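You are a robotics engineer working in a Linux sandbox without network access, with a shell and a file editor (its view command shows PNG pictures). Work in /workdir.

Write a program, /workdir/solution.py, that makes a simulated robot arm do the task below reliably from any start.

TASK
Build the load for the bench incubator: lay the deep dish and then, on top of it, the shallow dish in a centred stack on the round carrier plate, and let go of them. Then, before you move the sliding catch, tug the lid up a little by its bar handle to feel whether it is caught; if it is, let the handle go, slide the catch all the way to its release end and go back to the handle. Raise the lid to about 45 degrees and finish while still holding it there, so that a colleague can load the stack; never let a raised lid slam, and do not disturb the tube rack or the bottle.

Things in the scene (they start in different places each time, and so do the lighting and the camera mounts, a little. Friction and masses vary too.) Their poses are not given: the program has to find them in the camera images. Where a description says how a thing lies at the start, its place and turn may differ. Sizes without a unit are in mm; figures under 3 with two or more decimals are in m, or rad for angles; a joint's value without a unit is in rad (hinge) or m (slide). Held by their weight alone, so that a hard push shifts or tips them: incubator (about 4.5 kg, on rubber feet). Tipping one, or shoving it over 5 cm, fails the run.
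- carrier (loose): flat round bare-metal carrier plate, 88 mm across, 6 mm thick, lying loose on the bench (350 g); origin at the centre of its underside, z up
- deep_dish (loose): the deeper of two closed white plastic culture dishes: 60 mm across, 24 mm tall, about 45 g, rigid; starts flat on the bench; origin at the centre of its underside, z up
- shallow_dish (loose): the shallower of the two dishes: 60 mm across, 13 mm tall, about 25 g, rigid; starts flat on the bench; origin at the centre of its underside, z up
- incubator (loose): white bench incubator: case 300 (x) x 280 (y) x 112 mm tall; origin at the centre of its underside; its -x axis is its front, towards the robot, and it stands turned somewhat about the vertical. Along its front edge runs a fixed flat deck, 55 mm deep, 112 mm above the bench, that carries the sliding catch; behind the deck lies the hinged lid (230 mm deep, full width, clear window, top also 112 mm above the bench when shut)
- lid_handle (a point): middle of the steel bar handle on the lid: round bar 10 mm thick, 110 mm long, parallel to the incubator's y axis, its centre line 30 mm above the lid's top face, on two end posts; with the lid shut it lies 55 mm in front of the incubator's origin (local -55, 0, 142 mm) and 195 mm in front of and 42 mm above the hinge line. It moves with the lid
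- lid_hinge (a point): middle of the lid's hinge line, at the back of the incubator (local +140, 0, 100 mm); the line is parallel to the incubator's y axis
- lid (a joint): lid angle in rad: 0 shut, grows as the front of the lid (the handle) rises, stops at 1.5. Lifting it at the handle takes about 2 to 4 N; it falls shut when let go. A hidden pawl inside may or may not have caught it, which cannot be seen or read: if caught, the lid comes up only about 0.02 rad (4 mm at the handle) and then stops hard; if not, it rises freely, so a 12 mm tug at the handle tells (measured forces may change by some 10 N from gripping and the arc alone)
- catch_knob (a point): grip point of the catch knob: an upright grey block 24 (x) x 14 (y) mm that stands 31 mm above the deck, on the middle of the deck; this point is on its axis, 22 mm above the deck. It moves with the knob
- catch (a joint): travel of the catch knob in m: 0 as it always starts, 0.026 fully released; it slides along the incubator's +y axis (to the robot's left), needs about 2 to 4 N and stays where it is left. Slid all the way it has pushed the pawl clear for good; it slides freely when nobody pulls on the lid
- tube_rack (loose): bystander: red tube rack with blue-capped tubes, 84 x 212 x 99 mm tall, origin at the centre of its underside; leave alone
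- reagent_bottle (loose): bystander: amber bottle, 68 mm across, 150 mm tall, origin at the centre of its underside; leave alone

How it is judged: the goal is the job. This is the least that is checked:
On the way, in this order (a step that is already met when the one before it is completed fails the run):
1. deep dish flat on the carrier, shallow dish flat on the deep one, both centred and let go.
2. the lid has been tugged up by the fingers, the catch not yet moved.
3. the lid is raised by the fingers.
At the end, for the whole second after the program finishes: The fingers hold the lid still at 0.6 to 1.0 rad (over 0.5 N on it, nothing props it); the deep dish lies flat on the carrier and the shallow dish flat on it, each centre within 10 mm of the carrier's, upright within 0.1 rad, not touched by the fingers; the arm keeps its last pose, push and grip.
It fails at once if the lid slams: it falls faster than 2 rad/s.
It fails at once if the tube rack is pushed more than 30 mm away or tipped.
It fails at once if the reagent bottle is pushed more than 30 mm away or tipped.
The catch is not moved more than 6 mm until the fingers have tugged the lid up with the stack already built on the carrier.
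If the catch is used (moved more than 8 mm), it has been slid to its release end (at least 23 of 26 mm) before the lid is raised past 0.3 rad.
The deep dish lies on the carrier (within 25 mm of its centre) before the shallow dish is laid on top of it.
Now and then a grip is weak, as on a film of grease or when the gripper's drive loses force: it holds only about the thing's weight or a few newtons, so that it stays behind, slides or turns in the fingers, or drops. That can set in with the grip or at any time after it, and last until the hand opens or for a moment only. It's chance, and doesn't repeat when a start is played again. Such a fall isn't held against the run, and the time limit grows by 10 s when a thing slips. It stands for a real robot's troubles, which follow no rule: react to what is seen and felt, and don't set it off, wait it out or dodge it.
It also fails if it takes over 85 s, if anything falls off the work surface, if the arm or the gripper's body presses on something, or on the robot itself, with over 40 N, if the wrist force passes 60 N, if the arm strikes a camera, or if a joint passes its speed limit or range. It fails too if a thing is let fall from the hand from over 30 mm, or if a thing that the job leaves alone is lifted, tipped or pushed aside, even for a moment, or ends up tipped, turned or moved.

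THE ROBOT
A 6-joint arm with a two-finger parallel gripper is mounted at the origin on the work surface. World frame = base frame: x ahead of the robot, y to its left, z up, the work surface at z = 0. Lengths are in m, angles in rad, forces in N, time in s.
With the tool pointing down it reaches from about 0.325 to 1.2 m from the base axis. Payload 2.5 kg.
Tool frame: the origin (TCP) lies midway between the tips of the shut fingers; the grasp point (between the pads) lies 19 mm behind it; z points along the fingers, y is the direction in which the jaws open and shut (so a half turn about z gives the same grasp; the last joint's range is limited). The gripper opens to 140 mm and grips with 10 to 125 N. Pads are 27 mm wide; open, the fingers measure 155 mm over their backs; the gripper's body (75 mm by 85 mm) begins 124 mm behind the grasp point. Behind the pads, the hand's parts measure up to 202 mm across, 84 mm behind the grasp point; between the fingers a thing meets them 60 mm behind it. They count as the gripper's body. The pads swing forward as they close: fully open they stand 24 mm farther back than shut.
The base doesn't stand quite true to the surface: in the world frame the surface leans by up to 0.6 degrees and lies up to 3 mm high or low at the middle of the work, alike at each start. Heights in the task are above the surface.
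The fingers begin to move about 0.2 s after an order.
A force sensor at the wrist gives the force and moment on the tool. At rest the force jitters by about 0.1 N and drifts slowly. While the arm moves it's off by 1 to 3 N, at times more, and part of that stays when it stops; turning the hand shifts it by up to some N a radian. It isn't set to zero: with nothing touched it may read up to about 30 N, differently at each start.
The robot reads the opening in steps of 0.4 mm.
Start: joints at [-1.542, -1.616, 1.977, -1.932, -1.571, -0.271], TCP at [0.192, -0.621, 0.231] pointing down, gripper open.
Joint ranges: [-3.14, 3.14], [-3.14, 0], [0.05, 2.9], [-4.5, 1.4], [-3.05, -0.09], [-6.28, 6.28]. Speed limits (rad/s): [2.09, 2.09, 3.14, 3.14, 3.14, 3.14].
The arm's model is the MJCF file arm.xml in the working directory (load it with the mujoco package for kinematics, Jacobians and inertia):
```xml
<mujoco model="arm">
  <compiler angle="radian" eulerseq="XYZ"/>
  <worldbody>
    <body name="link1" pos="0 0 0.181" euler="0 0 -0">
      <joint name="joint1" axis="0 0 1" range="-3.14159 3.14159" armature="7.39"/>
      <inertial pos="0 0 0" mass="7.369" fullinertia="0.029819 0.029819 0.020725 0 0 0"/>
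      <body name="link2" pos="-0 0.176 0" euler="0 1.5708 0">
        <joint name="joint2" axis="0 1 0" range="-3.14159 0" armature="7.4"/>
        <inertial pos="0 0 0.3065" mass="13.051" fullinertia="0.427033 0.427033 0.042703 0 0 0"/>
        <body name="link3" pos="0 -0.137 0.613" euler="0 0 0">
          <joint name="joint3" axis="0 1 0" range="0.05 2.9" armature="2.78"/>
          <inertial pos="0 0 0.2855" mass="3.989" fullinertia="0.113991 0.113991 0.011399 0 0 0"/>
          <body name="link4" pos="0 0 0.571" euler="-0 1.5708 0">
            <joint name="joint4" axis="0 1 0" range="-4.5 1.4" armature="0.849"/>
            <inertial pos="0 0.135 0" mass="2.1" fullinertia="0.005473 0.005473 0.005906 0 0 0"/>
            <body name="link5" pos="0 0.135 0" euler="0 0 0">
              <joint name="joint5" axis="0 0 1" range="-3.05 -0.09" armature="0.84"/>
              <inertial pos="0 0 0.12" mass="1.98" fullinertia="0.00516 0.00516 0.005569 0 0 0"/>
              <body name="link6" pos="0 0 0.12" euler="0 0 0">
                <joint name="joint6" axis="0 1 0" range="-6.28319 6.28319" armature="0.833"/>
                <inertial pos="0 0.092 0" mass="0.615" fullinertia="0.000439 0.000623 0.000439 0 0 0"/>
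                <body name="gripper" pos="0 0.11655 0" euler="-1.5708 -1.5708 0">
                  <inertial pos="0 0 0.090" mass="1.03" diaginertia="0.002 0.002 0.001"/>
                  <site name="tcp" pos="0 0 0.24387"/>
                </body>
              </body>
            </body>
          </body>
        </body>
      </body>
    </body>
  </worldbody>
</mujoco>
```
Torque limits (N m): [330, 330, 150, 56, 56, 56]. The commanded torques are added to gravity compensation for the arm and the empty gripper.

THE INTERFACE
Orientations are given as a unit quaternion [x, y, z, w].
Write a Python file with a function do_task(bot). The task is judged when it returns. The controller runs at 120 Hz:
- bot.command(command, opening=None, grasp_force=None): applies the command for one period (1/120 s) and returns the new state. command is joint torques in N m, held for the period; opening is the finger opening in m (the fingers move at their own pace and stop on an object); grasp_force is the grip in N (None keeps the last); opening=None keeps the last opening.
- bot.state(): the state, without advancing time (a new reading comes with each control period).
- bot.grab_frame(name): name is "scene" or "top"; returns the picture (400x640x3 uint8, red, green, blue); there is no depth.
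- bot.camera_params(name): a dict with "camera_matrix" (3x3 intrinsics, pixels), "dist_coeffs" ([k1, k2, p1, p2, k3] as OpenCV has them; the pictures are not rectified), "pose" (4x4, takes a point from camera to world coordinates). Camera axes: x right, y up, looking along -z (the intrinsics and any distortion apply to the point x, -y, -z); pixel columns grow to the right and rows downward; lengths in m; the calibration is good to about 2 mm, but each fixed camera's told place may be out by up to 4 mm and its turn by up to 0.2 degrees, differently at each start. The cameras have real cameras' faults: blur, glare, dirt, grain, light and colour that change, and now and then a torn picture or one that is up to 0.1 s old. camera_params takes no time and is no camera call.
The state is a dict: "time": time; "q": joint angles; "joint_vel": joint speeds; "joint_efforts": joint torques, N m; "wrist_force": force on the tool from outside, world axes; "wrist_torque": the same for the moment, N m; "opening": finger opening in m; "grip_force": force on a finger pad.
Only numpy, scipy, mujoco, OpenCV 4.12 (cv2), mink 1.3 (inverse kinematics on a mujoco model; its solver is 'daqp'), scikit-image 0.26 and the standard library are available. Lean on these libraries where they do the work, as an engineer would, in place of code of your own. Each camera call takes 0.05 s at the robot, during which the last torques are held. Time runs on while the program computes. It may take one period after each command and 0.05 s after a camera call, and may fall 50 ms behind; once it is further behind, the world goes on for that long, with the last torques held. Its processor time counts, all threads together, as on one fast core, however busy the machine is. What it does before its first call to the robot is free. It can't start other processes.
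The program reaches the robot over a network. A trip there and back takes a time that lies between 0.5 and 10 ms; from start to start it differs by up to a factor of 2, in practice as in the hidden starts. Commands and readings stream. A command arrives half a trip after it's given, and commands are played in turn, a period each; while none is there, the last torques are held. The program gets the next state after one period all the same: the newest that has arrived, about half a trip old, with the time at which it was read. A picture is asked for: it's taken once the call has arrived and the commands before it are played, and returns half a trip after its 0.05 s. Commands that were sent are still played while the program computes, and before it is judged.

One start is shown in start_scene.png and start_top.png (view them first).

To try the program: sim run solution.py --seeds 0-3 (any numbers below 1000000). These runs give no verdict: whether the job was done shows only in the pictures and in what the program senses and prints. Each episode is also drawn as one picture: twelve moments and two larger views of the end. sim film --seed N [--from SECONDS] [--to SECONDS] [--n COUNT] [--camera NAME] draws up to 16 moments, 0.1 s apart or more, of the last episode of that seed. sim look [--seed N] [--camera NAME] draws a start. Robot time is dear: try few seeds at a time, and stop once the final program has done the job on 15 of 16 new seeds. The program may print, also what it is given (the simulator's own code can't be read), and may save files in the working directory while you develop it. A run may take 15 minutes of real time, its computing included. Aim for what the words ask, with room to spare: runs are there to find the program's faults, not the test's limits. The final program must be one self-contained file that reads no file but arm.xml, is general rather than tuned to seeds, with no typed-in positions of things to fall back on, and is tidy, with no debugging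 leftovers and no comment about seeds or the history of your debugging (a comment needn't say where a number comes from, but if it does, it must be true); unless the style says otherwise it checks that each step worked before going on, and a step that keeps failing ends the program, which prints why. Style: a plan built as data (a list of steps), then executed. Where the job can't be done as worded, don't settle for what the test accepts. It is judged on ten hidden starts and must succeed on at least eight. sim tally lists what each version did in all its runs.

View /workdir/start_scene.png

View /workdir/start_top.png

```bash
cd /workdir; ls -la; cat arm.xml; sim --help; sim run --help; sim look --help; sim film --help; nproc; python -V
```

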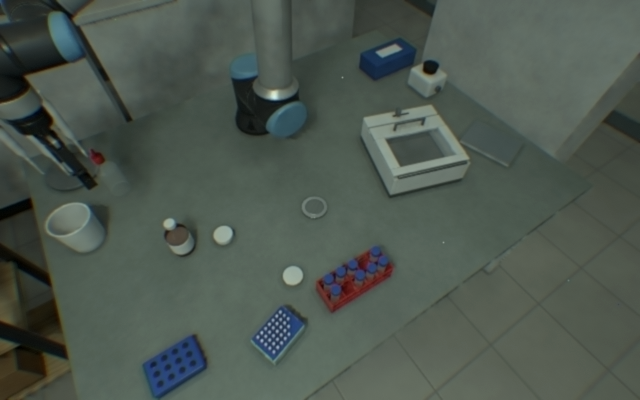

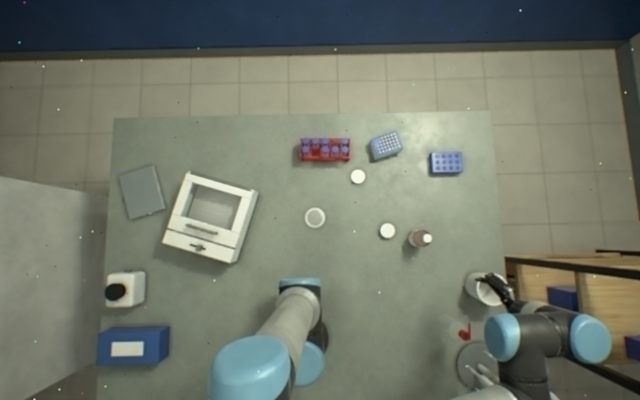

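```text
total 512
drwxr-xr-x  3 agent agent   4096 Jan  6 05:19 .
drwxr-xr-x 23 root  root    4096 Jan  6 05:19 ..
-rw-r--r--  1 agent agent   1916 Jan  1  1970 arm.xml
drwxr-xr-x  2 agent agent   4096 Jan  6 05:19 pics
-rw-r--r--  1 agent agent 262034 Jan  1  1970 start_scene.png
-rw-r--r--  1 agent agent 243370 Jan  1  1970 start_top.png
<mujoco model="arm">
  <compiler angle="radian" eulerseq="XYZ"/>
  <worldbody>
    <body name="link1" pos="0 0 0.181" euler="0 0 -0">
      <joint name="joint1" axis="0 0 1" range="-3.14159 3.14159" armature="7.39"/>
      <inertial pos="0 0 0" mass="7.369" fullinertia="0.029819 0.029819 0.020725 0 0 0"/>
      <body name="link2" pos="-0 0.176 0" euler="0 1.5708 0">
        <joint name="joint2" axis="0 1 0" range="-3.14159 0" armature="7.4"/>
        <inertial pos="0 0 0.3065" mass="13.051" fullinertia="0.427033 0.427033 0.042703 0 0 0"/>
        <body name="link3" pos="0 -0.137 0.613" euler="0 0 0">
          <joint name="joint3" axis="0 1 0" range="0.05 2.9" armature="2.78"/>
          <inertial pos="0 0 0.2855" mass="3.989" fullinertia="0.113991 0.113991 0.011399 0 0 0"/>
          <body name="link4" pos="0 0 0.571" euler="-0 1.5708 0">
            <joint name="joint4" axis="0 1 0" range="-4.5 1.4" armature="0.849"/>
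            <inertial pos="0 0.135 0" mass="2.1" fullinertia="0.005473 0.005473 0.005906 0 0 0"/>
            <body name="link5" pos="0 0.135 0" euler="0 0 0">
              <joint name="joint5" axis="0 0 1" range="-3.05 -0.09" armature="0.84"/>
              <inertial pos="0 0 0.12" mass="1.98" fullinertia="0.00516 0.00516 0.005569 0 0 0"/>
              <body name="link6" pos="0 0 0.12" euler="0 0 0">
                <joint name="joint6" axis="0 1 0" range="-6.28319 6.28319" armature="0.833"/>
                <inertial pos="0 0.092 0" mass="0.615" fullinertia="0.000439 0.000623 0.000439 0 0 0"/>
                <body name="gripper" pos="0 0.11655 0" euler="-1.5708 -1.5708 0">
                  <inertial pos="0 0 0.090" mass="1.03" diaginertia="0.002 0.002 0.001"/>
                  <site name="tcp" pos="0 0 0.24387"/>
                </body>
              </body>
            </body>
          </body>
        </body>
      </body>
    </body>
  </worldbody>
</mujoco>usage: sim [-h] {run,look,film,tally} ...

positional arguments:
  {run,look,film,tally}

options:
  -h, --help            show this help message and exit
usage: sim run [-h] [--seeds SEEDS] [--film] program

positional arguments:
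  program

options:
  -h, --help     show this help message and exit
  --seeds SEEDS
  --film
usage: sim look [-h] [--seed SEED] [--camera CAMERA]

options:
  -h, --help       show this help message and exit
  --seed SEED
  --camera CAMERA
usage: sim film [-h] [--seed SEED] [--from START] [--to STOP] [--n N]
                [--camera CAMERA]

options:
  -h, --help       show this help message and exit
  --seed SEED
  --from START
  --to STOP
  --n N
  --camera CAMERA
4
Python 3.13.15
```

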